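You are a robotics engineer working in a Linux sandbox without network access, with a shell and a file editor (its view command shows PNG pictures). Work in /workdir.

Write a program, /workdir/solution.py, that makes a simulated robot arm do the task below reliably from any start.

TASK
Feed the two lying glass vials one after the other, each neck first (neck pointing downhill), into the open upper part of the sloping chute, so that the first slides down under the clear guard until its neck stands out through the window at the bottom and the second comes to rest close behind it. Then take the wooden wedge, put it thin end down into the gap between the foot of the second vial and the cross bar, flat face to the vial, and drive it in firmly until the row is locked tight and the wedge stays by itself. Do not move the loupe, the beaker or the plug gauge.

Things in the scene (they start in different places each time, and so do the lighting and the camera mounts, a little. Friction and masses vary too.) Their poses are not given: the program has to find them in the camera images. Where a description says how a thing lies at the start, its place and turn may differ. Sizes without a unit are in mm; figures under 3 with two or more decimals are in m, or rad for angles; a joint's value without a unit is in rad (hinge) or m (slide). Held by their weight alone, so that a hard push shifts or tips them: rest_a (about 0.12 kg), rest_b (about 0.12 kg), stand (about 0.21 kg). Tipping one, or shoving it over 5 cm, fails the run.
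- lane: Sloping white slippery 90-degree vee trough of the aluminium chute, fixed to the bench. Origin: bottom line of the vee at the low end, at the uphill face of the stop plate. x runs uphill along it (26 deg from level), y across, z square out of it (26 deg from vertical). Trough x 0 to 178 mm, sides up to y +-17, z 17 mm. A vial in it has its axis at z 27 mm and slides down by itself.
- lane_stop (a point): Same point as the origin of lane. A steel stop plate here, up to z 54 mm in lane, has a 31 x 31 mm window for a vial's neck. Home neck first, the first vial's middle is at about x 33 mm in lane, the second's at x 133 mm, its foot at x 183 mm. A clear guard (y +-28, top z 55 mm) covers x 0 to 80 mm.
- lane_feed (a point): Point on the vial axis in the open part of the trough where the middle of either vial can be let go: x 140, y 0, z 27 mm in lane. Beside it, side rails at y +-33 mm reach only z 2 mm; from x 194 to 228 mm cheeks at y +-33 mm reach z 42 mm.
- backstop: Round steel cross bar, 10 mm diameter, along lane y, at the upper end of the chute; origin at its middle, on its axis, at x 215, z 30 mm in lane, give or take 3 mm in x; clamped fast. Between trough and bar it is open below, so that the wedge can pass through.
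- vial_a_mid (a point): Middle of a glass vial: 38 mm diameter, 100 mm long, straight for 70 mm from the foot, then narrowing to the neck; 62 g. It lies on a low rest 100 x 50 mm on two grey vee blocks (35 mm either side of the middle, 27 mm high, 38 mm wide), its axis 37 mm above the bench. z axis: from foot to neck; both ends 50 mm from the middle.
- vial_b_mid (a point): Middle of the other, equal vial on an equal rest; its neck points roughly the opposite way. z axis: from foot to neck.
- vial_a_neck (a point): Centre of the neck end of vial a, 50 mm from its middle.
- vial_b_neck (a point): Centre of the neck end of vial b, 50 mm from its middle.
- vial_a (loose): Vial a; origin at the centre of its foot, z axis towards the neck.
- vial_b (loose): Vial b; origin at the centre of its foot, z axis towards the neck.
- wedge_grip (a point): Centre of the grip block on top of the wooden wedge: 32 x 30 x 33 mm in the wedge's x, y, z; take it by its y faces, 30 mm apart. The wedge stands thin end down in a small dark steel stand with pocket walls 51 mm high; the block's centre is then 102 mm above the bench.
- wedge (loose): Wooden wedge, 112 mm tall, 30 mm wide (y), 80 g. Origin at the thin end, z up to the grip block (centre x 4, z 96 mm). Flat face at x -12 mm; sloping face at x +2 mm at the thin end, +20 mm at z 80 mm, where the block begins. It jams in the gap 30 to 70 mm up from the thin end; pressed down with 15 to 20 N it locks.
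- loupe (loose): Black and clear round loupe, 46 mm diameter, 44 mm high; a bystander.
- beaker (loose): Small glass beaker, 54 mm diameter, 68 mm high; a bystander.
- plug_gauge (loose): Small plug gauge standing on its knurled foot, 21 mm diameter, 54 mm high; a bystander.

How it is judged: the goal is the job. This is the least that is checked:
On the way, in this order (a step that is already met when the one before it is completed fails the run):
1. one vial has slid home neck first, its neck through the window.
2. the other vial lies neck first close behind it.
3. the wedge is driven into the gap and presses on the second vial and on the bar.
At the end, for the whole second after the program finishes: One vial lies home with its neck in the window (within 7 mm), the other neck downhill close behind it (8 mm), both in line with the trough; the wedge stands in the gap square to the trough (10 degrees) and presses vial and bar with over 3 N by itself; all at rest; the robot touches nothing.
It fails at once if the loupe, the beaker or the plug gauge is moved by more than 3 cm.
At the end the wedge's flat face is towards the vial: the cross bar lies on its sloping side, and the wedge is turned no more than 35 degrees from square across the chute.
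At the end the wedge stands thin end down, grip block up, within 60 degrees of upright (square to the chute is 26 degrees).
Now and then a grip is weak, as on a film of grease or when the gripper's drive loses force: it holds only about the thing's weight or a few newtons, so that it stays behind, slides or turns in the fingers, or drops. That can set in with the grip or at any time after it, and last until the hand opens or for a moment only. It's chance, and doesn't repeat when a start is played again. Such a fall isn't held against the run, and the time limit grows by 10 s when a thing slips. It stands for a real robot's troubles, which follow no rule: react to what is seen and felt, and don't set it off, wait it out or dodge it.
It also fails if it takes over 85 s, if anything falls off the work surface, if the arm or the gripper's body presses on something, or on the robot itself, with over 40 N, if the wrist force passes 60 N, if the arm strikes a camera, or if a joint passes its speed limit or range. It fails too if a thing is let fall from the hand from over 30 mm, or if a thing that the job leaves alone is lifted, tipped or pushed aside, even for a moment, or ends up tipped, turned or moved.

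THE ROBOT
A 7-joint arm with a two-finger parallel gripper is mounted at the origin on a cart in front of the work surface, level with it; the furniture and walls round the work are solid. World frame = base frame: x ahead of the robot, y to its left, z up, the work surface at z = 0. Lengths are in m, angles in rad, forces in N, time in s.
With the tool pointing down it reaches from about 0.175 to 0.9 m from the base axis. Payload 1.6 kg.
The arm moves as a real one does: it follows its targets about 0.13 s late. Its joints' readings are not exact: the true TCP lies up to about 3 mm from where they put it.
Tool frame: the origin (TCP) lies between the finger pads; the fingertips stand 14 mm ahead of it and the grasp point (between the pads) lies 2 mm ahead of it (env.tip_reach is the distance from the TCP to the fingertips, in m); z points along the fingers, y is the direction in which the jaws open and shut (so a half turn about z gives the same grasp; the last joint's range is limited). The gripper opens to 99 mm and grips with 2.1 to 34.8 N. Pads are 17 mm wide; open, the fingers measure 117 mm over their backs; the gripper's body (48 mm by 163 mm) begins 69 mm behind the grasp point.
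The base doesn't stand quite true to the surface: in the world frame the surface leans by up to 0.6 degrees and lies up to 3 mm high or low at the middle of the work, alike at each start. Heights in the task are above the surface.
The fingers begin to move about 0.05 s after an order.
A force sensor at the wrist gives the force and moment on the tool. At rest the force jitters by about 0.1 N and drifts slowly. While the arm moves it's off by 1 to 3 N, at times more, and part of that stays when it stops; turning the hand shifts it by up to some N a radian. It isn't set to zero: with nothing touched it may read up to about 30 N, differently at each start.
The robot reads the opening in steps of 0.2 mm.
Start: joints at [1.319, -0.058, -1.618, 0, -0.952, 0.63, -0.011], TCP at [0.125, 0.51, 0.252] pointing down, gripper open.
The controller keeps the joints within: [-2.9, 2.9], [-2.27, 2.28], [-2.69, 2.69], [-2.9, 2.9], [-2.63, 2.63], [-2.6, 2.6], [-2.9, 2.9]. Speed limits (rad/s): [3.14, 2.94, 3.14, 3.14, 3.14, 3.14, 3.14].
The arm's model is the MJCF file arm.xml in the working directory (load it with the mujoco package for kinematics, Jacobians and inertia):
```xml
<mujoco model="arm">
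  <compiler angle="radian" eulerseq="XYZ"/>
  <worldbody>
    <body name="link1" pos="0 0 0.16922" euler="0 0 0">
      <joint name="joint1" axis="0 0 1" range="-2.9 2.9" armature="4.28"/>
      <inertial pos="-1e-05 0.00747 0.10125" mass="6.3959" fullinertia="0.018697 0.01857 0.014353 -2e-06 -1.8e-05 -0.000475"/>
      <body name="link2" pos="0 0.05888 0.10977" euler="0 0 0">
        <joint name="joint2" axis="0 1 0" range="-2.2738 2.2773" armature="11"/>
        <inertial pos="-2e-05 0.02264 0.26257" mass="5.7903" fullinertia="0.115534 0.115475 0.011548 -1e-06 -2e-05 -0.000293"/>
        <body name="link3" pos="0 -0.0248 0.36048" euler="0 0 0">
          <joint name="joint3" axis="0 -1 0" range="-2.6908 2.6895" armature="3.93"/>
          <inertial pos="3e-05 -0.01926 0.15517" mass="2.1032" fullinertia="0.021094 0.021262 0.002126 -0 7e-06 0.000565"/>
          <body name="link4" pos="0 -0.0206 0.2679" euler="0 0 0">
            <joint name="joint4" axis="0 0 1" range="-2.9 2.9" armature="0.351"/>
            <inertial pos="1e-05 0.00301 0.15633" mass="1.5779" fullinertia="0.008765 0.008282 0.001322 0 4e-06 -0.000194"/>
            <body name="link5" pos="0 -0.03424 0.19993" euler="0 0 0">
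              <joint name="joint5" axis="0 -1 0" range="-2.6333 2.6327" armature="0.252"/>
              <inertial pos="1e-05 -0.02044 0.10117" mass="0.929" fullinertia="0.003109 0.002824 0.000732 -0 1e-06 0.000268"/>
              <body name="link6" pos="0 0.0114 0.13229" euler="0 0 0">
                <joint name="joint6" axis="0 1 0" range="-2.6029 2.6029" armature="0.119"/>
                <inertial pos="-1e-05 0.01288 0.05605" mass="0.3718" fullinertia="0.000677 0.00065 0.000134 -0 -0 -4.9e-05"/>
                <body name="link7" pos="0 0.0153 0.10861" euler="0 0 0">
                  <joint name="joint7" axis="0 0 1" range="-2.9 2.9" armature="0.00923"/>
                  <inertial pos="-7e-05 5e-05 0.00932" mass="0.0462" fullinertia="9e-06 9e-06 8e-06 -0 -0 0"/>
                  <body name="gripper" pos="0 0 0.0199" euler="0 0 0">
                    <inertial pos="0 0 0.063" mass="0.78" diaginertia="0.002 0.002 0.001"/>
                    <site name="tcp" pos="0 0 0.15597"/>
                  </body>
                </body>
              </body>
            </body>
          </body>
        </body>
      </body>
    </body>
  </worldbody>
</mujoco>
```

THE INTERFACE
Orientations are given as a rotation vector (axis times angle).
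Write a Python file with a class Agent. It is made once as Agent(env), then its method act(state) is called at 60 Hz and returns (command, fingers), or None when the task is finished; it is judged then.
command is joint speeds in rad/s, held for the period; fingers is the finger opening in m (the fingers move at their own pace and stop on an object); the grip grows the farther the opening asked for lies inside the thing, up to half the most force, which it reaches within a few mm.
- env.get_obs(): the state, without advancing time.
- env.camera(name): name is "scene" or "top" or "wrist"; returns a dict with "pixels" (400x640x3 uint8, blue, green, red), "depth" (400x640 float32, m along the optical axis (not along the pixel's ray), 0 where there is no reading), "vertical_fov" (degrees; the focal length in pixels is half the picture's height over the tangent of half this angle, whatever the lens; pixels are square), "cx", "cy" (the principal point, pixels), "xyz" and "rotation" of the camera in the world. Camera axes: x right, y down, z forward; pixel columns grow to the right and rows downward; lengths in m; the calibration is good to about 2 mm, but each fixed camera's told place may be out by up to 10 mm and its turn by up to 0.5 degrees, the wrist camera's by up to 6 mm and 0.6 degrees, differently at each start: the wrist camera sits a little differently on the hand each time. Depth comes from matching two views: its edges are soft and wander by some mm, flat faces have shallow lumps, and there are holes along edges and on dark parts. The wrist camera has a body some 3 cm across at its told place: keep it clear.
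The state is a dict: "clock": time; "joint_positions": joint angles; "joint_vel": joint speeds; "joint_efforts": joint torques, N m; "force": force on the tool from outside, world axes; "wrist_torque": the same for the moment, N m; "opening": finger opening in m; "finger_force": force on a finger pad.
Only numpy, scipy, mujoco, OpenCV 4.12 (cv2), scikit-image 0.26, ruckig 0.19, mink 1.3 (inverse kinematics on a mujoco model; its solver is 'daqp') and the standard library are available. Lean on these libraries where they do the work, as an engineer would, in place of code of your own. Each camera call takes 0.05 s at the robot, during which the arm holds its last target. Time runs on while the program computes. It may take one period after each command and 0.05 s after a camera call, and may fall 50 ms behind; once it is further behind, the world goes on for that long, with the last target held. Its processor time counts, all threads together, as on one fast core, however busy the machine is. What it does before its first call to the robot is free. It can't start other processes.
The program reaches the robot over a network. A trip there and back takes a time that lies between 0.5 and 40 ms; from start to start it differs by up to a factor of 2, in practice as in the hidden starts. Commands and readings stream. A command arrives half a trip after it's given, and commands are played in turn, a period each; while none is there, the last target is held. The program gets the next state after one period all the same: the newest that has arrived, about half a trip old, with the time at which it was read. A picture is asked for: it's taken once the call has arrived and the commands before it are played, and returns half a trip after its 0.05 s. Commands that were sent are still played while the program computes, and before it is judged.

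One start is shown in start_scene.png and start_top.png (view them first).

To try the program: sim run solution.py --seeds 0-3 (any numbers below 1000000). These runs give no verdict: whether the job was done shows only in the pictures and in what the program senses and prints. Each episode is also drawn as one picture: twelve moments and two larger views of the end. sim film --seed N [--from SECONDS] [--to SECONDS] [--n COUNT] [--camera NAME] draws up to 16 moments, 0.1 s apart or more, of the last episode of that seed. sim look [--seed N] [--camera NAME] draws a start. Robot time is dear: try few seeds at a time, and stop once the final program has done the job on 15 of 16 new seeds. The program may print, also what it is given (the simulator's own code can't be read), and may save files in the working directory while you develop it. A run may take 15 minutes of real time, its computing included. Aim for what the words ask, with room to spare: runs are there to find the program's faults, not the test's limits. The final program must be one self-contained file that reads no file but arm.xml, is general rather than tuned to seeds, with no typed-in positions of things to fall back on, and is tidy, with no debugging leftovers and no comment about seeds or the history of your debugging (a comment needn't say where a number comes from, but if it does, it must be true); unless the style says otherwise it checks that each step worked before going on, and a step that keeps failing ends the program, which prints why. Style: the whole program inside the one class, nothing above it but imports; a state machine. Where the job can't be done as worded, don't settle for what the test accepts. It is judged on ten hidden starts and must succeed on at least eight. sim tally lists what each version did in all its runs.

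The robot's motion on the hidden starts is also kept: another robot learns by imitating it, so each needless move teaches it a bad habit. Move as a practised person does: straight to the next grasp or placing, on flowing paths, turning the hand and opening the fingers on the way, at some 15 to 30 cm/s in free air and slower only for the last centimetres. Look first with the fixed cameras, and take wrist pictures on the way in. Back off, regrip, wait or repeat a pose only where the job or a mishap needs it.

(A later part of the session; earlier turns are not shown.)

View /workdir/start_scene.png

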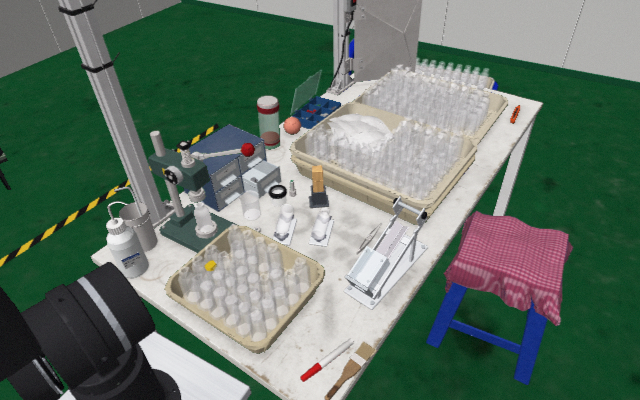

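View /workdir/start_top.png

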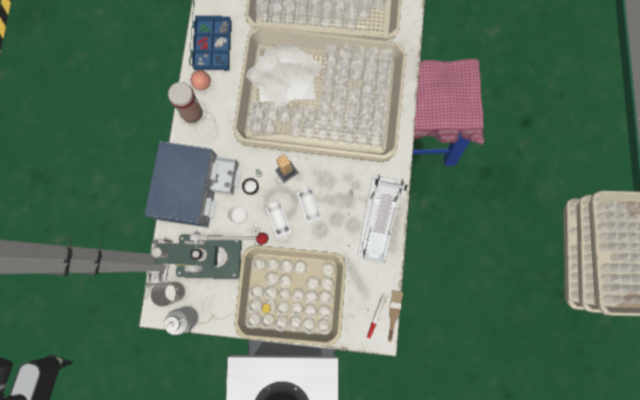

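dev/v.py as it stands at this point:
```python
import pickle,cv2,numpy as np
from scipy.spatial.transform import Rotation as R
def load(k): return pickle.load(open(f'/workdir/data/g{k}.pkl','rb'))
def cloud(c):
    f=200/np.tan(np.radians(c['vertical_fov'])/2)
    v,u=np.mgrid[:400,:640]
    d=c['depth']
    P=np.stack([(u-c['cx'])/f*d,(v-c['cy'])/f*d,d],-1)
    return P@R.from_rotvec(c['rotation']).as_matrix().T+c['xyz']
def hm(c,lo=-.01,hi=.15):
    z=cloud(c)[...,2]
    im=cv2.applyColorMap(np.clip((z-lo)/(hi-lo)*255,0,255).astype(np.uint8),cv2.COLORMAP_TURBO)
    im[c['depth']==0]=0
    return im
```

```bash
cd /workdir; cat > solution.py <<'E'
import itertools
from types import SimpleNamespace

import cv2
import mink
import mujoco
import numpy as np
import ruckig
from scipy.optimize import least_squares
from scipy.spatial import cKDTree
from scipy.spatial.transform import Rotation
from skimage.measure import marching_cubes


class Agent:
    """Feeds two vials into the chute and locks the row with the wedge.

    A state machine. Each state is a generator that yields once per control period and returns
    the name of the next state; a Mishap raised in any of them leads to RECOVER.

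        SURVEY -> REACH -> GRIP -> CARRY -> LAY (vial) or DRIVE (wedge) -> CHECK -> REACH ... DONE
        RECOVER -> CARRY (thing still in the hand) or SEARCH -> REACH

    Poses are 4x4 matrices. The hand's path is in "hand coordinates": position, lean about world
    x and y, and an unwrapped turn about its own axis.
    """

    class Mishap(Exception):
        """A step did not work."""

    DT = 1 / 60
    LAG = 0.15
    MAX_TRIES = 5
    MAX_JOINT_SPEED = 2.6

    # Stroke limits: speed, acceleration, jerk. A turn of 1 rad counts as TURN_RADIUS of travel.
    TRAVEL = (0.28, 0.7, 3.5)
    NEAR = (0.16, 0.45, 2.5)
    ENTER = (0.08, 0.25, 1.5)
    TURN_RADIUS = 0.135

    # Hand.
    HAND_DOWN = np.diag([-1.0, 1.0, -1.0])
    PAD_HALF_WIDTH = 0.0085
    SQUEEZE = 0.012
    FIRM_GRIP = 9.0

    # Chute, in the lane frame.
    SLOPE = np.radians(26)
    GUARD_END, GUARD_TOP = 0.080, 0.055
    AXIS_Z = 0.027
    FEED_X, SECOND_X = 0.141, 0.133
    BAR_X, BAR_Z, BAR_RADIUS = 0.215, 0.030, 0.005

    # Wedge, in its own frame, and the force that locks it.
    FLAT_X, THIN_END, TAPER = -0.012, 0.014, 0.225
    BLOCK = np.array([0.004, 0.0, 0.096])
    LOCK_FORCE = 19.0

    def __init__(self, env):
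        self.env = env
        model = mujoco.MjModel.from_xml_path("arm.xml")
        self.arm = mink.Configuration(model)
        self.probe = mink.Configuration(model)
        self.tool_task = mink.FrameTask("tcp", "site", position_cost=1.0, orientation_cost=0.3)
        # The spare joint freedom keeps the wrist straight, which holds the forearm high.
        self.wrist_task = mink.PostureTask(model, np.array([1e-4] * 5 + [3e-3, 1e-4]), gain=0.02)
        self.wrist_task.set_target(np.zeros(7))
        self.joint_limits = [mink.ConfigurationLimit(model, min_distance_from_limits=0.02)]
        self.profiler = ruckig.Ruckig(1)

        self.vial = self.make_shape(self.vial_distance, (-0.02, -0.02, -0.05), (0.02, 0.02, 0.05))
        self.wedge = self.make_shape(self.wedge_distance, (-0.012, -0.015, 0), (0.02, 0.015, 0.112))
        self.chute = self.make_shape(self.chute_distance, (-0.004, -0.045, -0.015), (0.23, 0.045, 0.056))

        self.mounts = {name: np.eye(4) for name in ("top", "scene", "wrist")}
        self.first_views = {}
        self.clutter = self.obstacles = None
        self.lane = None
        self.bar_x = self.BAR_X
        self.foot_x = self.SECOND_X + 0.05
        self.todo = []
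        self.fed = 0
        self.grasp = self.held = None
        self.tries = 0

        self.obs = self.path = self.fingers = None
        self.states = {
            "SURVEY": self.survey, "REACH": self.reach, "GRIP": self.grip, "CARRY": self.carry,
            "LAY": self.lay, "DRIVE": self.drive, "CHECK": self.check,
            "RECOVER": self.recover, "SEARCH": self.search,
        }
        self.enter("SURVEY")

    # ------------------------------------------------------------------ state machine

    def act(self, state):
        self.obs = state
        if self.path is None:
            self.arm.update(state["joint_positions"])
            self.path = self.to_hand(self.tool())[None]
            self.fingers = state["opening"]
        while self.routine is not None:
            try:
                next(self.routine)
                return self.servo(), self.fingers
            except StopIteration as finished:
                self.enter(finished.value)
            except self.Mishap as mishap:
                self.tries += 1
                print(f"{state['clock']:.1f} s, {self.state}: {mishap}")
                if self.tries < self.MAX_TRIES:
                    self.enter("SURVEY" if self.state == "SURVEY" else "RECOVER")
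                else:
                    print(f"Giving up: {self.tries} tries at this step failed, the last because {mishap}.")
                    self.enter("FAILED")
        return None

    def enter(self, name):
        self.state = name
        self.routine = self.states[name]() if name in self.states else None

    @property
    def thing(self):
        return self.todo[0]

    def survey(self):
        """Find everything with the fixed cameras and calibrate the wrist camera on the fingers."""
        self.calibrate_wrist()
        top, scene = (self.level(self.look(name)) for name in ("top", "scene"))
        self.lane = self.find_chute(top)
        seen = self.fit(scene.points, self.chute, self.lane, (0.008, 0.004, 0.002), np.eye(6)[:3])
        self.shift_view(scene, self.lane[:3, 3] - seen[:3, 3])
        self.first_views = {"top": top, "scene": scene}

        height = top.grid[..., 2]
        vials = self.find(top, self.vial, top.valid & (height > 0.036) & (height < 0.066))
        wedges = self.find(scene, self.wedge, scene.valid & self.wooden(scene) & (scene.grid[..., 2] > 0.055),
                           upright=True)
        if len(vials) < 2 or not wedges:
            raise self.Mishap("the two vials and the wedge were not all found")
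        vials = sorted(vials[:2], key=lambda pose: np.linalg.norm(pose[:3, 3] - self.lane[:3, 3]))
        self.todo = [SimpleNamespace(shape=self.vial, pose=pose, name="vial") for pose in vials]
        self.todo.append(SimpleNamespace(shape=self.wedge, pose=wedges[0], name="wedge"))
        self.map_obstacles([top, scene])
        yield
        return "REACH"

    def reach(self):
        """Travel to the thing, correct the aim with a wrist picture and come down round it."""
        thing = self.thing
        self.drop_from_map(thing)
        self.grasp = yield from self.choose_grasp()
        target = self.to_hand(thing.pose @ self.grasp.tool, self.grasp.turn)
        yield from self.route(self.backed_off(target, self.grasp.standoff))
        self.fingers = self.grasp.width + 0.024
        yield from self.follow(within=0.035, guard=20)

        view = self.look("wrist")
        seen = self.sight(view, thing)
        if not self.fed and not self.tries:
            self.shift_map(seen[:3, 3] - thing.pose[:3, 3])
        reversed_ends = seen[:3, 2] @ thing.pose[:3, 2] < 0.8
        thing.pose = seen
        if reversed_ends:
            raise self.Mishap(f"the {thing.name} lies differently from what the fixed cameras showed")
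        target = self.to_hand(thing.pose @ self.grasp.tool, self.grasp.turn)
        self.move(self.backed_off(target, self.grasp.standoff), self.TRAVEL)
        self.move(target, self.NEAR, overlap=0.4)
        yield from self.follow(guard=12)
        return "GRIP"

    def grip(self):
        """Close the fingers, check width and force, and lift off towards the chute."""
        self.fingers = self.grasp.width - self.SQUEEZE
        start = self.obs["clock"]
        held = np.linalg.inv(self.grasp.tool)
        hover = self.hover(held)
        path = yield from self.plan(hover, lift=self.grasp.lift, held=held)
        while self.obs["finger_force"] < self.FIRM_GRIP or self.obs["opening"] > self.grasp.width + 0.004:
            if self.obs["clock"] > start + 1.2:
                raise self.Mishap(f"no firm grip on the {self.thing.name}")
            yield
        if self.obs["opening"] < self.grasp.width - 0.005:
            raise self.Mishap(f"the fingers missed the {self.thing.name}")
        self.held = held
        self.path = path
        return "CARRY"

    def carry(self):
        """On the way in, measure the chute and how the thing sits in the fingers."""
        yield from self.follow(within=0.07 if self.thing.shape is self.vial else 0.04, guard=20)
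        view = self.look("wrist")
        self.held = self.sight_in_hand(view)
        yield
        self.sight_chute(view)
        if self.fed == 2:
            yield
            self.sight_gap(view)
        self.move(self.hover(self.held), self.TRAVEL)
        return "LAY" if self.thing.shape is self.vial else "DRIVE"

    def lay(self):
        """Lower the vial to just above the trough and let it go."""
        self.move(self.placing(self.held), self.NEAR, overlap=0.3)
        yield from self.follow(guard=10)
        yield from self.wait(self.LAG / 2)
        yield from self.release(0.016)
        return "CHECK"

    def drive(self):
        """Put the thin end into the gap, slide it down the vial's foot and press it home."""
        jam = self.jam_height()
        self.move(self.placing(self.held, 0.004, 0.025), self.NEAR, overlap=0.25)
        self.move(self.placing(self.held, 0.0005, jam + 0.007), self.ENTER, overlap=0.45)
        yield from self.follow(guard=9, touch_below=jam + 0.018)
        yield from self.press(jam)
        self.thing.pose = self.tool() @ self.held
        yield from self.release(0.010)
        return "CHECK"

    def check(self):
        """Draw back, and on the way see that the thing is where it belongs."""
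        last = len(self.todo) == 1
        self.move(self.backed_off(self.path[-1], 0.055), self.NEAR)
        yield from self.follow(within=0.0 if last else 0.035)
        if self.fed == 0 and not self.neck_in_window():
            raise self.Mishap("the first vial's neck is not in the window")
        if self.fed == 1 and not self.second_vial_home(self.look("wrist")):
            raise self.Mishap("the second vial does not lie close behind the first")
        if self.fed == 2 and not self.wedge_home(self.look("wrist")):
            raise self.Mishap("the wedge does not stand locked in the gap")
        return self.next_thing()

    def next_thing(self):
        self.todo.pop(0)
        self.fed += 1
        self.tries = 0
        return "REACH" if self.todo else "DONE"

    def recover(self):
        """Stop and draw back; a thing still held is brought in again, a lost one is looked for."""
        self.brake()
        yield from self.settle()
        raise SystemExit

    def search(self):
        yield

    # ------------------------------------------------------------------ handling

    def release(self, room):
        self.held = None
        self.fingers = self.grasp.width + room
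        for _ in range(40):
            if self.obs["opening"] > self.grasp.width + room / 3:
                return
            yield
        raise self.Mishap("the fingers did not open")

    def press(self, jam):
        """Press along the lane's normal with the locking force, giving way sideways."""
        axes = self.lane[:3, :3]
        firm = 0
        for _ in range(300):
            self.check_hold()
            force = (self.obs["force"] - self.free_force) @ axes
            firm = firm + 1 if force[2] > self.LOCK_FORCE - 1.5 else 0
            if firm >= 15:
                break
            if self.wedge_height() < jam - 0.014:
                raise self.Mishap("the hand went down but the wedge did not take the force")
            speed = np.array([0.0003, 0.0003, 0.0006]) * (force - [0, 0, self.LOCK_FORCE])
            self.path[:, :3] += axes @ np.clip(speed, -0.012, 0.012) * self.DT
            yield
        else:
            raise self.Mishap("the locking force was not reached")

    def check_hold(self):
        if self.held is not None and self.obs["opening"] < self.grasp.width - 0.007:
            self.held = None
            raise self.Mishap(f"the {self.thing.name} slipped out of the fingers")

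    def wedge_height(self):
        return self.into(self.lane, (self.tool() @ self.held)[:3, 3])[2]

    def jam_height(self):
        """Lane height of the wedge's thin end when it touches both the vial and the bar."""
        gap = self.bar_x - self.BAR_RADIUS * np.hypot(1, self.TAPER) - self.foot_x
        return self.BAR_Z - (gap - self.THIN_END) / self.TAPER

    def hover(self, held):
        if self.thing.shape is self.vial:
            return self.placing(held, 0.002, 0.048)
        return self.placing(held, 0.005, 0.066)

    def placing(self, held, uphill=0.0, height=0.0, grasp=None):
        """Hand coordinates that bring the held thing to its place in the chute, plus an offset."""
        grasp = grasp or self.grasp
        if self.thing.shape is self.wedge:
            goal = self.pose(position=(self.foot_x - self.FLAT_X + uphill, 0, height))
            return self.to_hand(self.lane @ goal @ np.linalg.inv(held), grasp.place_turn)
        tool = np.linalg.inv(held)
        neck_down = self.frame((0, 0, 0), (-1, 0, 0), (0, 0, 1))
        spin = np.arctan2(-tool[1, 2], -tool[0, 2])
        tool = neck_down @ self.pose((0, 0, grasp.place_roll - spin)) @ tool
        corners = self.out_of(tool, np.array([(x * self.PAD_HALF_WIDTH, y * 0.019, self.env.tip_reach)
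                                              for x in (-1, 1) for y in (-1, 1)]))
        # The fingertips stay above the trough's edges.
        axis_z = max(self.AXIS_Z + 0.002, 0.020 - corners[:, 2].min())
        goal = self.pose(position=(self.FEED_X + uphill, 0, axis_z + height))
        return self.to_hand(self.lane @ goal @ tool, grasp.place_turn)

    def grasp_options(self):
        """Tool poses in the thing's frame, each with its cost for being unlike the plain grasp."""
        half_turns = (np.eye(4), self.pose((0, 0, np.pi)))
        if self.thing.shape is self.vial:
            for roll, pitch, half in itertools.product(np.radians([0, 20, -20, 45, -45, 90, -90, 135, -135, 180]),
                                                       np.radians([0, 20, -20, 38, -38]), half_turns):
                tips = self.env.tip_reach * np.cos(pitch) + self.PAD_HALF_WIDTH * abs(np.sin(pitch))
                tool = self.frame((tips - 0.0085, 0, -0.005), (-1, 0, 0), (0, 0, 1)) @ self.pose((0, pitch, 0))
                yield self.pose((0, 0, roll)) @ tool @ half, 0.038, 4 * abs(pitch)
        else:
            for across, pitch, half in itertools.product((0, 1), np.radians([0, 18, -18, 35, -35, 50, -50]), half_turns):
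                tool = self.pose((0, 0, across * np.pi / 2), self.BLOCK) @ self.frame((0, 0, 0), (0, 0, -1), (-1, 0, 0))
                tool = tool @ self.pose((0, pitch, 0)) @ self.pose(position=(0, 0, -0.002 - 0.008 * abs(np.sin(pitch))))
                yield tool @ half, 0.032 if across else 0.030, 4 * abs(pitch) + 6 * across

    def choose_grasp(self):
        """The cheapest grasp that is clear of the clutter and reachable at both ends of the carry."""
        thing = self.thing
        is_vial = thing.shape is self.vial
        options = []
        for tool, width, cost in self.grasp_options():
            pick = thing.pose @ tool
            lean = np.arccos(np.clip(-pick[2, 2], -1, 1))
            if lean < np.radians(60):
                options.append((cost + 4 * lean, tool, width, pick))
        ranked = []
        for cost, tool, width, pick in sorted(options, key=lambda option: option[0]):
            if ranked and cost > min(entry[0] for entry in ranked) + 0.5:
                break
            for hand in self.windings(pick):
                standoff = 0.07 if is_vial else 0.055
                way_in = np.array([self.backed_off(hand, d) for d in np.linspace(0, standoff, 5)])
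                crowding = self.crowding(way_in, width + 0.024, 0.004)
                if crowding > 0.012 or not self.reachable(hand):
                    continue
                for roll in np.radians([0, 9, -9] if is_vial else [0]):
                    grasp = SimpleNamespace(tool=tool, width=width, turn=hand[5], standoff=standoff, place_roll=roll,
                                            place_turn=0.0, lift=0.02 if is_vial else 0.05)
                    place = self.to_pose(self.placing(np.linalg.inv(tool), grasp=grasp))[0]
                    ends = [end for end in self.windings(place) if self.reachable(end)]
                    if ends:
                        grasp.place_turn = ends[0][5]
                        turning = 0.2 * (abs(hand[5] - self.path[-1, 5]) + abs(ends[0][5] - hand[5]) + abs(ends[0][5]))
                        ranked.append((cost + turning + 4 * abs(roll) + 500 * crowding, grasp))
                        break
                yield
        if not ranked:
            raise self.Mishap(f"there is no free grasp on the {thing.name}")
        return min(ranked, key=lambda entry: entry[0])[1]

    # ------------------------------------------------------------------ motion

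    def servo(self):
        """Joint speeds that take the commanded arm to the next point of the path."""
        if len(self.path) > 1:
            self.path = self.path[1:]
        speed = self.ik_speed(self.arm, self.to_pose(self.path[0])[0])
        speed *= min(1.0, self.MAX_JOINT_SPEED / max(np.abs(speed).max(), 1e-9))
        self.arm.integrate_inplace(speed, self.DT)
        return speed

    def ik_speed(self, arm, pose):
        self.tool_task.set_target(mink.SE3.from_matrix(pose))
        return mink.solve_ik(arm, [self.tool_task, self.wrist_task], self.DT, "daqp",
                             damping=1e-6, limits=self.joint_limits)

    def tool(self):
        """The tool's pose according to the joint readings."""
        self.probe.update(self.obs["joint_positions"])
        return self.probe.get_transform_frame_to_world("tcp", "site").as_matrix()

    def windings(self, pose):
        """The hand coordinates of a pose that may lie within the last joint's range."""
        bearing = np.arctan2(pose[1, 3], pose[0, 3])
        hand = self.to_hand(pose, bearing)
        other = hand - [0, 0, 0, 0, 0, np.copysign(2 * np.pi, hand[5] - bearing)]
        return [hand, other] if abs(hand[5] - bearing) > 2.5 else [hand]

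    def reachable(self, hand):
        if np.linalg.norm(hand[3:5]) > np.radians(68):
            return False
        bearing = np.arctan2(hand[1], hand[0])
        self.probe.update(np.array([bearing, 0.2, -1.5, 0, -1.3, 0, np.clip(bearing - hand[5], -2.8, 2.8)]))
        pose = self.to_pose(hand)[0]
        for _ in range(8):
            step = self.ik_speed(self.probe, pose) * self.DT
            self.probe.integrate_inplace(step / max(1.0, 2 * np.abs(step).max()), 1.0)
            if np.linalg.norm(self.tool_task.compute_error(self.probe)) < 0.002:
                return bool(np.all(np.abs(self.probe.q) < self.probe.model.jnt_range[:, 1] - 0.09))
        return False

    def stroke(self, path, goal, limits, overlap=np.inf, after=0.0):
        """The path with a jerk-limited straight stroke to the goal laid over it.

        The stroke begins `overlap` seconds before the path ends, but not before the path has
        covered the distance `after`. Overlapping strokes round the corners.
        """
        delta = goal - path[-1]
        length = max(np.linalg.norm(delta[:3]), self.TURN_RADIUS * np.linalg.norm(delta[3:]), 1e-6)
        request, profile = ruckig.InputParameter(1), ruckig.Trajectory(1)
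        request.target_position = [length]
        request.max_velocity, request.max_acceleration, request.max_jerk = ([limit] for limit in limits)
        self.profiler.calculate(request, profile)
        ticks = int(profile.duration / self.DT) + 2
        share = np.array([profile.at_time(min(i * self.DT, profile.duration))[0][0] for i in range(ticks)]) / length
        covered = np.linalg.norm(path[:, :3] - path[0, :3], axis=1)
        start = int(max(len(path) - 1 - overlap / self.DT, np.argmax(covered >= min(after, covered.max()))))
        path = np.pad(path, ((0, max(0, start + ticks - len(path))), (0, 0)), mode="edge")
        return path + np.pad(share, (start, len(path) - start - ticks), mode="edge")[:, None] * delta

    def move(self, goal, limits, overlap=np.inf):
        self.path = self.stroke(self.path, goal, limits, overlap)

    def route(self, goal):
        detour = yield from self.plan(goal, splice=True)
        self.path = detour

    def plan(self, goal, lift=0.0, held=None, splice=False):
        """The shortest flowing path to the goal that keeps clear of the clutter.

        With `lift`, the hand first rises that far straight up.
        """
        start = self.path[-1]
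        chord = goal - start
        side = np.array([-chord[1], chord[0], 0]) / max(np.hypot(*chord[:2]), 1e-6)
        rises = [max(chord[2] * share, lift + 0.035) for share in (0.7, 1.0, 0.4)] if lift else [0.0]
        bends = [None] + sorted(itertools.product((0.5, 0.72), (0, 0.06, -0.06, 0.12, -0.12, 0.18, -0.18), (0, 0.04, 0.09)),
                                key=lambda bend: np.hypot(*bend[1:]))[2:]

        def build(path, rise, bend):
            origin = start + [0, 0, rise, 0, 0, 0]
            if rise:
                path = self.stroke(path, origin, self.TRAVEL)
            overlap = np.inf if rise else 0.45
            if bend is not None:
                via = origin + bend[0] * (goal - origin) + np.r_[bend[1] * side + [0, 0, bend[2]], 0, 0, 0]
                return self.stroke(self.stroke(path, via, self.TRAVEL, overlap, lift), goal, self.TRAVEL, 0.6)
            return self.stroke(path, goal, self.TRAVEL, overlap, lift)

        best = (np.inf, None, None)
        for count, (bend, rise) in enumerate(itertools.product(bends, rises)):
            path = build(self.path, rise, bend)
            crowding = self.crowding(path[::5], self.fingers, 0.03, held, ease=True)
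            best = min(best, (crowding + 1e-4 * count, rise, bend), key=lambda entry: entry[0])
            if best[0] < 0.004 + 1e-4 * count:
                break
            if count % 6 == 5:
                yield
        return build(self.path, *best[1:])

    def crowding(self, hands, opening, margin, held=None, ease=False):
        """How far the hand, wrist and load come inside `margin` of the clutter, at worst.

        With `ease`, the margin shrinks near both ends of the path to what the ends themselves have.
        """
        poses = self.to_pose(hands)
        balls = [(0, y, z, 0.028) for y in (-0.058, -0.02, 0.02, 0.058) for z in (-0.09, -0.135)]
        balls += [(0, 0, z, 0.028) for z in (-0.18, -0.215, -0.25)] + [(-0.08, 0.005, -0.136, 0.022)]
        balls += [(0, s * (opening / 2 + 0.004), z, r) for s in (-1, 1) for z, r in ((0.008, 0.007), (-0.01, 0.008), (-0.04, 0.012))]
        if held is not None:
            balls += [(*centre, 0.018) for centre in self.out_of(held, self.thing.shape.spine)]
        balls = np.array(balls)
        centres = np.einsum("nij,bj->nbi", poses[:, :3, :3], balls[:, :3]) + poses[:, None, :3, 3]
        # The wrist's housings stick out sideways and do not turn with the hand.
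        housings = np.array([(-0.085, -0.285), (-0.04, -0.285), (0, -0.285), (-0.025, -0.35), (-0.025, -0.417), (0.05, -0.417)])
        left = np.cross([0, 0, 1], poses[:, :3, 3])
        left /= np.linalg.norm(left, axis=1, keepdims=True)
        wrist = poses[:, None, :3, 3] + housings[:, :1] * left[:, None] + housings[:, 1:] * poses[:, None, :3, 2]
        centres = np.concatenate([centres, wrist], axis=1)
        radii = np.r_[balls[:, 3], [0.037] * len(housings)]
        gaps = np.minimum(self.obstacles.query(centres, distance_upper_bound=0.04 + margin)[0], centres[..., 2] + 0.004) - radii
        wanted = np.full(gaps.shape, margin)
        if ease:
            for end in (0, -1):
                wanted = np.minimum(wanted, gaps[end] + 0.15 * np.linalg.norm(centres - centres[end], axis=2))
        return max(0.0, (wanted - gaps).max())

    def follow(self, within=0.0, guard=None, touch_below=None):
        """Run the path until its end is `within` that distance, watching the grip and the force.

        A push of over `guard` newtons is a mishap, unless the wedge's thin end is already below
        the lane height `touch_below`.
        """
        self.free_force = self.obs["force"].copy()
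        while len(self.path) > 1:
            rest = self.path[-1] - self.path[0]
            if np.linalg.norm(rest[:3]) < within and np.linalg.norm(rest[3:]) < 0.45:
                return
            self.check_hold()
            push = np.linalg.norm(self.obs["force"] - self.free_force)
            if guard and push > guard:
                self.path = self.path[:1]
                if touch_below is not None and self.wedge_height() < touch_below:
                    return
                raise self.Mishap("the hand met something on its way")
            if push < 4:
                self.free_force += 0.03 * (self.obs["force"] - self.free_force)
            yield

    def brake(self):
        """Come to rest smoothly along the present path."""
        ticks = np.r_[0, np.cumsum(np.linspace(1, 0, 18))]
        self.path = np.stack([np.interp(ticks, np.arange(len(self.path)), column) for column in self.path.T], axis=1)

    def settle(self):
        yield from self.follow()
        yield from self.wait(self.LAG)

    def wait(self, seconds):
        for _ in range(round(seconds / self.DT)):
            yield

    def backed_off(self, hand, distance):
        return hand - np.r_[distance * self.to_pose(hand)[0, :3, 2], 0, 0, 0]

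    # ------------------------------------------------------------------ pictures

    def look(self, name):
        """A picture as a grid of world points, without the smeared depth edges and the robot."""
        shot = self.env.camera(name)
        step = 2 if name == "wrist" else 1
        depth = shot["depth"]
        filled = np.where(depth > 0, depth, cv2.medianBlur(depth, 3))
        spread = cv2.morphologyEx(filled, cv2.MORPH_GRADIENT, np.ones((3, 3), np.uint8))
        view = SimpleNamespace(name=name, depth=filled, pixels=shot["pixels"][::step, ::step], cx=shot["cx"], cy=shot["cy"],
                               focal=depth.shape[0] / 2 / np.tan(np.radians(shot["vertical_fov"]) / 2),
                               camera=self.pose(shot["rotation"], shot["xyz"]), tolerance=0.004 if step == 2 else 0.008)
        view.valid = ((filled > 0) & (spread < 0.003 + 0.02 * filled))[::step, ::step]
        rows, columns = np.indices(depth.shape, np.float32)[:, ::step, ::step]
        rays = np.dstack([(columns - view.cx) / view.focal, (rows - view.cy) / view.focal, np.ones_like(rows)])
        if name == "wrist":
            if not hasattr(self, "camera_on_tool"):
                self.camera_on_tool = np.linalg.inv(self.tool()) @ view.camera
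            view.tool = view.camera @ np.linalg.inv(self.camera_on_tool)
            view.camera = view.tool @ self.mounts[name] @ self.camera_on_tool
        else:
            view.camera = self.mounts[name] @ view.camera
        view.grid = cv2.transform((rays * filled[::step, ::step, None]).astype(np.float32), view.camera[:3])
        view.valid &= (view.grid[..., 2] > -0.04) & (np.hypot(view.grid[..., 0], view.grid[..., 1]) < 0.95)
        points = view.grid[view.valid]
        robot = self.on_fingers(view.tool, points) if name == "wrist" else self.on_arm(points)
        view.robot_points = points[robot]
        view.valid[view.valid] = ~robot
        view.points = points[~robot]
        return view

    def on_fingers(self, tool, points):
        x, y, z = self.into(tool, points).T
        beyond = np.abs(y) - self.obs["opening"] / 2
        return (z < -0.055) & (np.abs(x) < 0.035) | (np.abs(x) < 0.022) & (beyond > -0.007) & (beyond < 0.022) & (z < 0.02)

    def on_arm(self, points):
        tool = self.tool()
        x, y, z = np.abs(self.into(tool, points) - [0, 0, -0.08]).T
        inside = (x < 0.045) & (y < 0.1) & (z < 0.11)
        joints = self.probe.data.xpos[1:]
        for a, b in zip(joints[:-1], joints[1:]):
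            along = np.clip((points - a) @ (b - a) / ((b - a) @ (b - a)), 0, 1)
            inside |= np.linalg.norm(points - a - along[:, None] * (b - a), axis=1) < 0.135
        return inside

    def calibrate_wrist(self):
        """Shift the wrist camera so that it sees the open finger pads where they really are."""
        self.mounts["wrist"] = np.eye(4)
        view = self.look("wrist")
        points = self.into(view.tool, view.robot_points)
        errors = []
        for side in (-1, 1):
            finger = points[(points[:, 1] * side > 0) & (points[:, 2] > -0.02)] * [1, side, 1]
            pad = finger[finger[:, 2] < 0.003]
            if len(pad) < 40:
                raise self.Mishap("the wrist camera does not see the fingers")
            edge = np.percentile(pad[:, 0], 15)
            inner = np.median(pad[(pad[:, 0] > edge + 0.003) & (pad[:, 0] < edge + 0.012), 1])
            edge = np.median(pad[pad[:, 1] > inner + 0.002, 0])
            tip = np.percentile(finger[:, 2], 98)
            # The depth picture loses the last 4 mm or so of a fingertip.
            errors.append((edge + self.PAD_HALF_WIDTH, side * inner, tip + 0.004 - self.env.tip_reach))
        self.mounts["wrist"] = self.pose(position=-np.clip(np.mean(errors, axis=0), -0.007, 0.007))

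    def level(self, view):
        """Correct a fixed camera so that it sees the bench at height zero."""
        points = view.points[(np.abs(view.points[:, 2]) < 0.035) & (view.points[:, 0] > 0.2)][::8].astype(float)
        centre = points.mean(axis=0)
        terms = np.c_[points[:, :2] - centre[:2], np.ones(len(points))]
        a, b, c = least_squares(lambda k: terms @ k - points[:, 2], [0, 0, np.percentile(points[:, 2], 35)],
                                jac=lambda k: terms.copy(), loss="cauchy", f_scale=0.002).x
        centre[2] = c
        self.correct_view(view, self.pose((-b, a, 0), centre * [1, 1, 0]) @ self.pose(position=-centre))
        return view

    def shift_view(self, view, shift):
        self.correct_view(view, self.pose(position=shift))

    def correct_view(self, view, correction):
        self.mounts[view.name] = correction @ self.mounts[view.name]
        view.camera = correction @ view.camera
        view.grid = cv2.transform(view.grid, correction[:3])
        view.points = view.grid[view.valid]

    def shift_map(self, shift):
        """Carry the fixed cameras' error, as the wrist camera shows it, over to all they saw."""
        for view in self.first_views.values():
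            self.shift_view(view, shift)
        for pose in [self.lane] + [thing.pose for thing in self.todo]:
            pose[:3, 3] += shift
        self.clutter += shift
        self.obstacles = cKDTree(self.clutter)

    def map_obstacles(self, views):
        points = np.concatenate([view.points[view.points[:, 2] > 0.012] for view in views])
        cells = (np.round(points / 0.007).astype(np.int64) + 512) @ [1 << 20, 1 << 10, 1]
        points = points[np.unique(cells, return_index=True)[1]].astype(float)
        supported = np.isfinite(cKDTree(points).query(points, [5], distance_upper_bound=0.014)[0][:, 0])
        self.clutter = points[supported]

    def drop_from_map(self, thing):
        self.clutter = self.clutter[thing.shape.distance(self.into(thing.pose, self.clutter)) > 0.009]
        self.obstacles = cKDTree(self.clutter)

    @staticmethod
    def wooden(view):
        blue, green, red = np.moveaxis(view.pixels.astype(np.float32), 2, 0)
        return (red - blue > 0.24 * (red + blue) + 4) & (red - green > 0.05 * (red + green)) & (green > 1.12 * blue)

    # ------------------------------------------------------------------ finding things

    def patches(self, view, mask, least):
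        count, labels, stats, _ = cv2.connectedComponentsWithStats(mask.astype(np.uint8), connectivity=4)
        return [view.grid[labels == i].astype(float) for i in range(1, count) if stats[i, cv2.CC_STAT_AREA] >= least]

    def find_chute(self, view):
        """The guard is the flat patch that slopes like the lane; the whole chute is fitted from it."""
        smooth = cv2.blur(view.grid, (7, 7))
        normal = np.cross(np.gradient(smooth, axis=0), np.gradient(smooth, axis=1))
        slope = np.arctan2(np.hypot(normal[..., 0], normal[..., 1]), np.abs(normal[..., 2]))
        mask = view.valid & (np.abs(slope - self.SLOPE) < 0.14) & (smooth[..., 2] > 0.06) & (smooth[..., 2] < 0.14)
        mask = cv2.morphologyEx(mask.astype(np.uint8), cv2.MORPH_OPEN, np.ones((5, 5), np.uint8))
        found = []
        for patch in sorted(self.patches(view, mask, 60), key=len, reverse=True)[:3]:
            centre = patch.mean(axis=0)
            uphill = np.linalg.lstsq((patch - centre)[:, :2], (patch - centre)[:, 2], rcond=None)[0]
            pose = self.pose((0, 0, np.arctan2(uphill[1], uphill[0])), centre) @ self.pose((0, -self.SLOPE, 0))
            pose = pose @ self.pose(position=(-self.GUARD_END / 2, 0, -self.GUARD_TOP))
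            on_bench = np.vstack([np.eye(6)[:3], [0, 0, 0, np.sin(self.SLOPE), 0, np.cos(self.SLOPE)]])
            pose = self.fit(view.points, self.chute, pose, (0.006, 0.003, 0.002), on_bench)
            found.append((self.agreement(view, self.chute, pose), pose))
            if found[-1][0] > 0.55:
                break
        if not found or max(score for score, _ in found) < 0.3:
            raise self.Mishap("the chute was not found")
        return max(found, key=lambda entry: entry[0])[1]

    def find(self, view, shape, mask, upright=False):
        """Poses of the shape that explain patches of the mask, best first."""
        found = []
        for patch in self.patches(view, mask, 60):
            centre = patch.mean(axis=0)
            axes = np.linalg.svd(patch - centre, full_matrices=False)[2]
            length, width, _ = np.ptp((patch - centre) @ axes.T, axis=0)
            if not (0.05 < length < 0.135 and 0.018 < width < 0.065):
                continue
            towards = view.camera[:3, 3] - centre
            centre = centre - 0.012 * towards / np.linalg.norm(towards)
            if upright:
                centre[2] = patch[:, 2].max() - 0.057
                starts = [self.frame(centre, (0, 0, 1), (1, 0, 0))]
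            else:
                starts = [self.frame(centre, sign * axes[0], (0, 0, 1)) for sign in (1, -1)]
            spins = [0] if shape is self.vial else np.arange(8) * np.pi / 4
            fits = []
            for start, spin in itertools.product(starts, spins):
                pose = start @ self.pose((0, 0, spin)) @ self.pose(position=-shape.spine[1])
                pose = self.fit(patch, shape, pose, (0.006, 0.002))
                misfit = np.minimum(np.abs(shape.distance(self.into(pose, patch))) / view.tolerance, 1).mean()
                fits.append((self.agreement(view, shape, pose) - 2 * misfit, pose))
            found.append(max(fits, key=lambda entry: entry[0]))
        return [pose for score, pose in sorted(found, key=lambda entry: -entry[0]) if score > -0.3]

    def own_points(self, view, shape):
        return view.grid[view.valid & self.wooden(view)] if shape is self.wedge else view.points

    def sight(self, view, thing):
        """The pose of a thing on the bench from a wrist picture."""
        points = self.own_points(view, thing.shape)
        starts = [thing.pose]
        if thing.shape is self.vial:
            local = self.into(thing.pose, points)
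            points = points[(local[:, 0] > -0.003) & (points[:, 2] > 0.012)]
            starts.append(thing.pose @ self.pose((np.pi, 0, 0)))
        best = (-1, None)
        for start in starts:
            pose = self.fit(points, thing.shape, start, (0.008, 0.003, 0.001))
            best = max(best, (self.agreement(view, thing.shape, pose), pose), key=lambda entry: entry[0])
            if best[0] > 0.75:
                break
        if best[0] < 0.3:
            raise self.Mishap(f"the {thing.name} is not where it was seen")
        return best[1]

    def sight_in_hand(self, view):
        """The pose of the held thing in the tool frame; the pads let it slide and swing only."""
        shape = self.thing.shape
        points = self.own_points(view, shape)
        local = self.into(view.tool, points)
        points = points[(np.abs(local[:, 1]) < 0.022) & (np.linalg.norm(local, axis=1) < 0.125)]
        best = (-1, None)
        for swing in np.radians([0, 25, -25, 55, -55, 85, -85]):
            held = self.pose((0, swing, 0)) @ self.held
            x, y, z = held[:3, :3]
            free = np.array([np.r_[x, 0, 0, 0], np.r_[z, 0, 0, 0], np.r_[0, 0, 0, y]])
            pose = self.fit(points, shape, view.tool @ held, (0.005, 0.002, 0.001), free)
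            best = max(best, (self.agreement(view, shape, pose), pose), key=lambda entry: entry[0])
            if best[0] > 0.5:
                break
        if best[0] < 0.25:
            raise self.Mishap(f"the {self.thing.name} is not seen in the hand")
        return np.linalg.inv(view.tool) @ best[1]

    def sight_chute(self, view):
        """Refine the lane from a wrist picture; the guard's upper edge fixes the place along it."""
        points = view.points[self.thing.shape.distance(self.into(view.tool @ self.held, view.points)) > 0.006]
        if self.fed == 2:
            return
        lane = self.fit(points, self.chute, self.lane, (0.004, 0.002, 0.001))
        x, y, z = self.into(lane, points).T
        guard = (np.abs(z - self.GUARD_TOP) < 0.002) & (np.abs(y) < 0.026) & (np.abs(x - self.GUARD_END + 0.005) < 0.02)
        if guard.sum() > 60:
            lane = lane @ self.pose(position=(np.percentile(x[guard], 99) + 0.0008 - self.GUARD_END, 0, 0))
        if self.agreement(view, self.chute, lane) < 0.1:
            raise self.Mishap("the chute is not where it was seen")
        self.lane = lane

    def sight_gap(self, view):
        """Measure the cross bar and the second vial's foot, between which the wedge must go."""
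        points = view.points[self.wedge.distance(self.into(view.tool @ self.held, view.points)) > 0.006]
        x, y, z = self.into(self.lane, points).T
        bar = (np.abs(x - self.BAR_X) < 0.012) & (np.abs(y) < 0.026) & (np.abs(z - self.BAR_Z - 0.004) < 0.005)
        if bar.sum() > 30:
            self.bar_x = np.mean(np.percentile(x[bar], (10, 90)))
        foot = (np.abs(x - self.foot_x) < 0.008) & (np.hypot(y, z - self.AXIS_Z) < 0.014)
        if foot.sum() > 20:
            self.foot_x = np.median(x[foot])

    def neck_in_window(self):
        """Whether the scene camera now sees something just below the stop plate's window."""
        view = self.look("scene")
        counts = []
        for points in (self.first_views["scene"].points, view.points):
            x, y, z = self.into(self.lane, points).T
            counts.append(np.sum((x > -0.026) & (x < -0.010) & (np.hypot(y, z - self.AXIS_Z) < 0.017)))
        return counts[1] > counts[0] + 12

    def second_vial_home(self, view):
        home = self.lane @ self.frame((self.SECOND_X, 0, self.AXIS_Z), (-1, 0, 0), (0, 0, 1))
        points = view.points[self.into(self.lane, view.points)[:, 2] > self.AXIS_Z]
        pose = self.fit(points, self.vial, home, (0.004, 0.002, 0.001))
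        x, y, z = self.into(self.lane, pose[:3, 3])
        if abs(x - self.SECOND_X) > 0.006 or np.hypot(y, z - self.AXIS_Z) > 0.005:
            return False
        self.foot_x = x + 0.05
        return pose[:3, 2] @ home[:3, 2] > 0.99 and self.agreement(view, self.vial, pose) > 0.4

    def wedge_home(self, view):
        pose = self.fit(self.own_points(view, self.wedge), self.wedge, self.thing.pose, (0.004, 0.002, 0.001))
        local = np.linalg.inv(self.lane) @ pose
        square = Rotation.from_matrix(local[:3, :3]).magnitude() < np.radians(8)
        return square and local[2, 3] < self.jam_height() + 0.008 and self.agreement(view, self.wedge, pose) > 0.25

    def fit(self, points, shape, pose, scales, free=None):
        """Robust fit of a shape to points, coarse to fine.

        The rows of `free` are the motions allowed (shift and turn, in the shape's frame).
        """
        if free is None:
            free = np.eye(6)[:5] if shape is self.vial else np.eye(6)
        free = free * np.repeat([1.0, 1 / shape.radius], 3)
        points = points[np.linalg.norm(points - self.out_of(pose, shape.centre), axis=1) < shape.radius + 4 * scales[0]]
        points = points[::len(points) // 4000 + 1]
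        for scale in scales:
            local = self.into(pose, points)
            local = local[np.abs(shape.distance(local)) < 3.5 * scale]
            if len(local) < 20:
                break
            local = local[::len(local) // 600 + 1]

            def motion(amounts):
                twist = amounts @ free / 1000
                turn = cv2.Rodrigues(twist[3:])[0]
                return turn, twist[:3] + shape.centre - turn @ shape.centre

            def residuals(amounts):
                turn, shift = motion(amounts)
                return np.r_[shape.distance((local - shift) @ turn) * 1000, 0.15 * amounts]

            amounts = least_squares(residuals, np.zeros(len(free)), loss="cauchy", f_scale=scale * 1000,
                                    x_scale=10.0, ftol=1e-3, max_nfev=8).x
            step = np.eye(4)
            step[:3, :3], step[:3, 3] = motion(amounts)
            pose = pose @ step
        return pose

    def agreement(self, view, shape, pose):
        """Share of the shape's facing surface that the picture shows, less twice what it sees through."""
        relative = np.linalg.inv(view.camera) @ pose
        points, normals = self.out_of(relative, shape.surface), shape.normals @ relative[:3, :3].T
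        points = points[np.sum(points * normals, axis=1) < -0.3 * np.linalg.norm(points, axis=1)]
        columns, rows = np.round(points[:, :2] / points[:, 2:] * view.focal + [view.cx, view.cy]).astype(int).T
        inside = (rows >= 0) & (rows < view.depth.shape[0]) & (columns >= 0) & (columns < view.depth.shape[1])
        depth = view.depth[rows[inside], columns[inside]]
        behind = (depth - points[inside, 2])[depth > 0]
        return (np.sum(np.abs(behind) < view.tolerance) - 2 * np.sum(behind > 2 * view.tolerance)) / max(len(points), 1)

    # ------------------------------------------------------------------ shapes and geometry

    @staticmethod
    def make_shape(distance, low, high):
        """A signed distance function with its bounds and a sample of its surface."""
        low, high, cell = np.array(low), np.array(high), 0.002
        origin = low - 1.6 * cell
        grid = np.stack(np.meshgrid(*(np.arange(a, b + 2 * cell, cell) for a, b in zip(origin, high)), indexing="ij"), -1)
        surface, _, normals, _ = marching_cubes(distance(grid.reshape(-1, 3)).reshape(grid.shape[:3]), 0, spacing=(cell,) * 3)
        keep = np.random.default_rng(0).permutation(len(surface))[:3000]
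        centre = (low + high) / 2
        return SimpleNamespace(distance=distance, surface=surface[keep] + origin, normals=-normals[keep], centre=centre,
                               radius=np.linalg.norm(high - low) / 2,
                               spine=centre + np.outer([-1, 0, 1], [0, 0, (high - low)[2] / 2 - 0.014]))

    @staticmethod
    def solid(*faces):
        """Signed distance to a convex solid from the signed distances to its faces."""
        faces = np.array(faces)
        return np.sqrt(np.sum(np.maximum(faces, 0) ** 2, axis=0)) + np.minimum(faces.max(axis=0), 0)

    def vial_distance(self, points):
        """Origin at the middle, z towards the neck."""
        x, y, z = points.T
        radius = np.interp(z, [0.021, 0.028, 0.034, 0.040, 0.044], [0.019, 0.0158, 0.0106, 0.0098, 0.0127])
        return self.solid(np.hypot(x, y) - radius, np.abs(z) - 0.05)

    def wedge_distance(self, points):
        x, y, z = points.T
        thickness = self.THIN_END + self.TAPER * np.minimum(z, 0.08)
        return self.solid(np.maximum(self.FLAT_X - x, x - self.FLAT_X - thickness), np.abs(y) - 0.015, np.abs(z - 0.056) - 0.056)

    def chute_distance(self, points):
        x, y, z = points.T
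        y = np.abs(y)
        return np.min([
            self.solid(np.abs(x - 0.038) - 0.042, y - 0.028, np.abs(z - 0.053) - 0.002),
            self.solid(np.abs(x + 0.002) - 0.002, y - 0.028, np.abs(z - 0.027) - 0.027),
            self.solid(np.abs(x - 0.089) - 0.089, y - 0.0175, np.abs((z - y) / np.sqrt(2) + 0.002) - 0.002),
            self.solid(np.abs(x - 0.114) - 0.114, np.abs(y - 0.033) - 0.002, np.abs(z + 0.005) - 0.007),
            self.solid(np.abs(x - 0.211) - 0.017, np.abs(y - 0.033) - 0.002, np.abs(z - 0.021) - 0.021),
            self.solid(np.hypot(np.maximum(np.abs(x - self.BAR_X) - 0.002, 0), z - self.BAR_Z) - self.BAR_RADIUS, y - 0.042),
        ], axis=0)

    @staticmethod
    def pose(rotation=(0, 0, 0), position=(0, 0, 0)):
        pose = np.eye(4)
        pose[:3, :3] = cv2.Rodrigues(np.array(rotation, float))[0]
        pose[:3, 3] = position
        return pose

    @staticmethod
    def frame(position, z_axis, x_hint):
        z = np.array(z_axis, float) / np.linalg.norm(z_axis)
        y = np.cross(z, x_hint)
        y /= np.linalg.norm(y)
        pose = np.eye(4)
        pose[:3] = np.column_stack([np.cross(y, z), y, z, position])
        return pose

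    @staticmethod
    def into(pose, points):
        return (points - pose[:3, 3]) @ pose[:3, :3]

    @staticmethod
    def out_of(pose, points):
        return points @ pose[:3, :3].T + pose[:3, 3]

    def to_pose(self, hands):
        """Tool poses, n x 4 x 4, from hand coordinates."""
        hands = np.atleast_2d(hands)
        turns = Rotation.from_rotvec(hands[:, 3:] * [1, 1, 0]) * Rotation.from_rotvec(hands[:, 3:] * [0, 0, 1])
        poses = np.tile(np.eye(4), (len(hands), 1, 1))
        poses[:, :3, :3] = turns.as_matrix() @ self.HAND_DOWN
        poses[:, :3, 3] = hands[:, :3]
        return poses

    def to_hand(self, pose, near=None):
        """Hand coordinates of a tool pose, with the turn wound nearest to `near` (or the bearing)."""
        if near is None:
            near = np.arctan2(pose[1, 3], pose[0, 3])
        axis = np.cross([0, 0, -1], pose[:3, 2])
        sine = max(np.linalg.norm(axis), 1e-9)
        lean = axis / sine * np.arctan2(sine, -pose[2, 2])
        twist = self.pose(-lean)[:3, :3] @ pose[:3, :3] @ self.HAND_DOWN
        turn = near + (np.arctan2(twist[1, 0], twist[0, 0]) - near + np.pi) % (2 * np.pi) - np.pi
        return np.r_[pose[:3, 3], lean[:2], turn]
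E
cat > dev/off.py <<'E'
import sys,time,os;os.chdir('/workdir');sys.path[:0]=['/workdir','/workdir/dev']
os.environ['OMP_NUM_THREADS']=os.environ['OPENBLAS_NUM_THREADS']='1'
from v import *
from solution import Agent
np.set_printoptions(precision=4,suppress=True,linewidth=200)
cv2.setNumThreads(1)
class Env:
    tip_reach=.014
    def __init__(s,d): s.d=d
    def camera(s,n): return s.d[n]
def az(v): return round(np.degrees(np.arctan2(v[1],v[0])),1),round(np.degrees(np.arcsin(v[2])),1)
def run(g):
    n=0
    try:
        while 1: next(g);n+=1
    except StopIteration as e: return e.value,n
if __name__=='__main__':
  for k in range(8):
    d=load(k);a=Agent(Env(d))
    t=time.process_time();a.act(d['st']);print(k,'t',round(time.process_time()-t,2),a.state,a.mounts['wrist'][:3,3],'lane',a.lane[:3,3],az(a.lane[:3,0]),round(a.agreement(a.first_views['top'],a.chute,a.lane),2),round(a.agreement(a.first_views['scene'],a.chute,a.lane),2),len(a.clutter))
    for th in a.todo: print('   ',th.name,th.pose[:3,3],az(th.pose[:3,2]),az(th.pose[:3,0]),[round(a.agreement(v,th.shape,th.pose),2) for v in a.first_views.values()])
    while a.todo:
        th=a.thing;a.drop_from_map(th);t=time.process_time();a.grasp,n=run(a.choose_grasp());g=a.grasp;t1=time.process_time()
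        h=a.to_hand(th.pose@g.tool,g.turn);p,n2=run(a.plan(a.backed_off(h,g.standoff)));t2=time.process_time();a.fingers=g.width
        c1=a.crowding(p[::5],.06,.03,ease=True)
        a.path=h[None];held=np.linalg.inv(g.tool);p2,n3=run(a.plan(a.hover(held),g.lift,held));t3=time.process_time()
        print('      ',h,round(g.place_turn,2),round(g.place_roll,2),'T',round(t1-t,2),n,round(t2-t1,2),n2,round(t3-t2,2),n3,'dur',len(p),len(p2),'crowd',round(c1,4),round(a.crowding(p2[::5],.03,.03,held,True),4))
        a.path=a.backed_off(a.placing(held),.055)[None];a.todo.pop(0)
E
python dev/off.py
```

```text
0.0 s, SURVEY: the chute was not found
0.0 s, SURVEY: the chute was not found
0.0 s, SURVEY: the chute was not found
0.0 s, SURVEY: the chute was not found
0.0 s, SURVEY: the chute was not found
Giving up: 5 tries at this step failed, the last because the chute was not found.
Traceback (most recent call last):
  File "/workdir/dev/off.py", line 20, in <module>
    t=time.process_time();a.act(d['st']);print(k,'t',round(time.process_time()-t,2),a.state,a.mounts['wrist'][:3,3],'lane',a.lane[:3,3],az(a.lane[:3,0]),round(a.agreement(a.first_views['top'],a.chute,a.lane),2),round(a.agreement(a.first_views['scene'],a.chute,a.lane),2),len(a.clutter))
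                                                                                                                           ~~~~~~^^^^^^
TypeError: 'NoneType' object is not subscriptable
```

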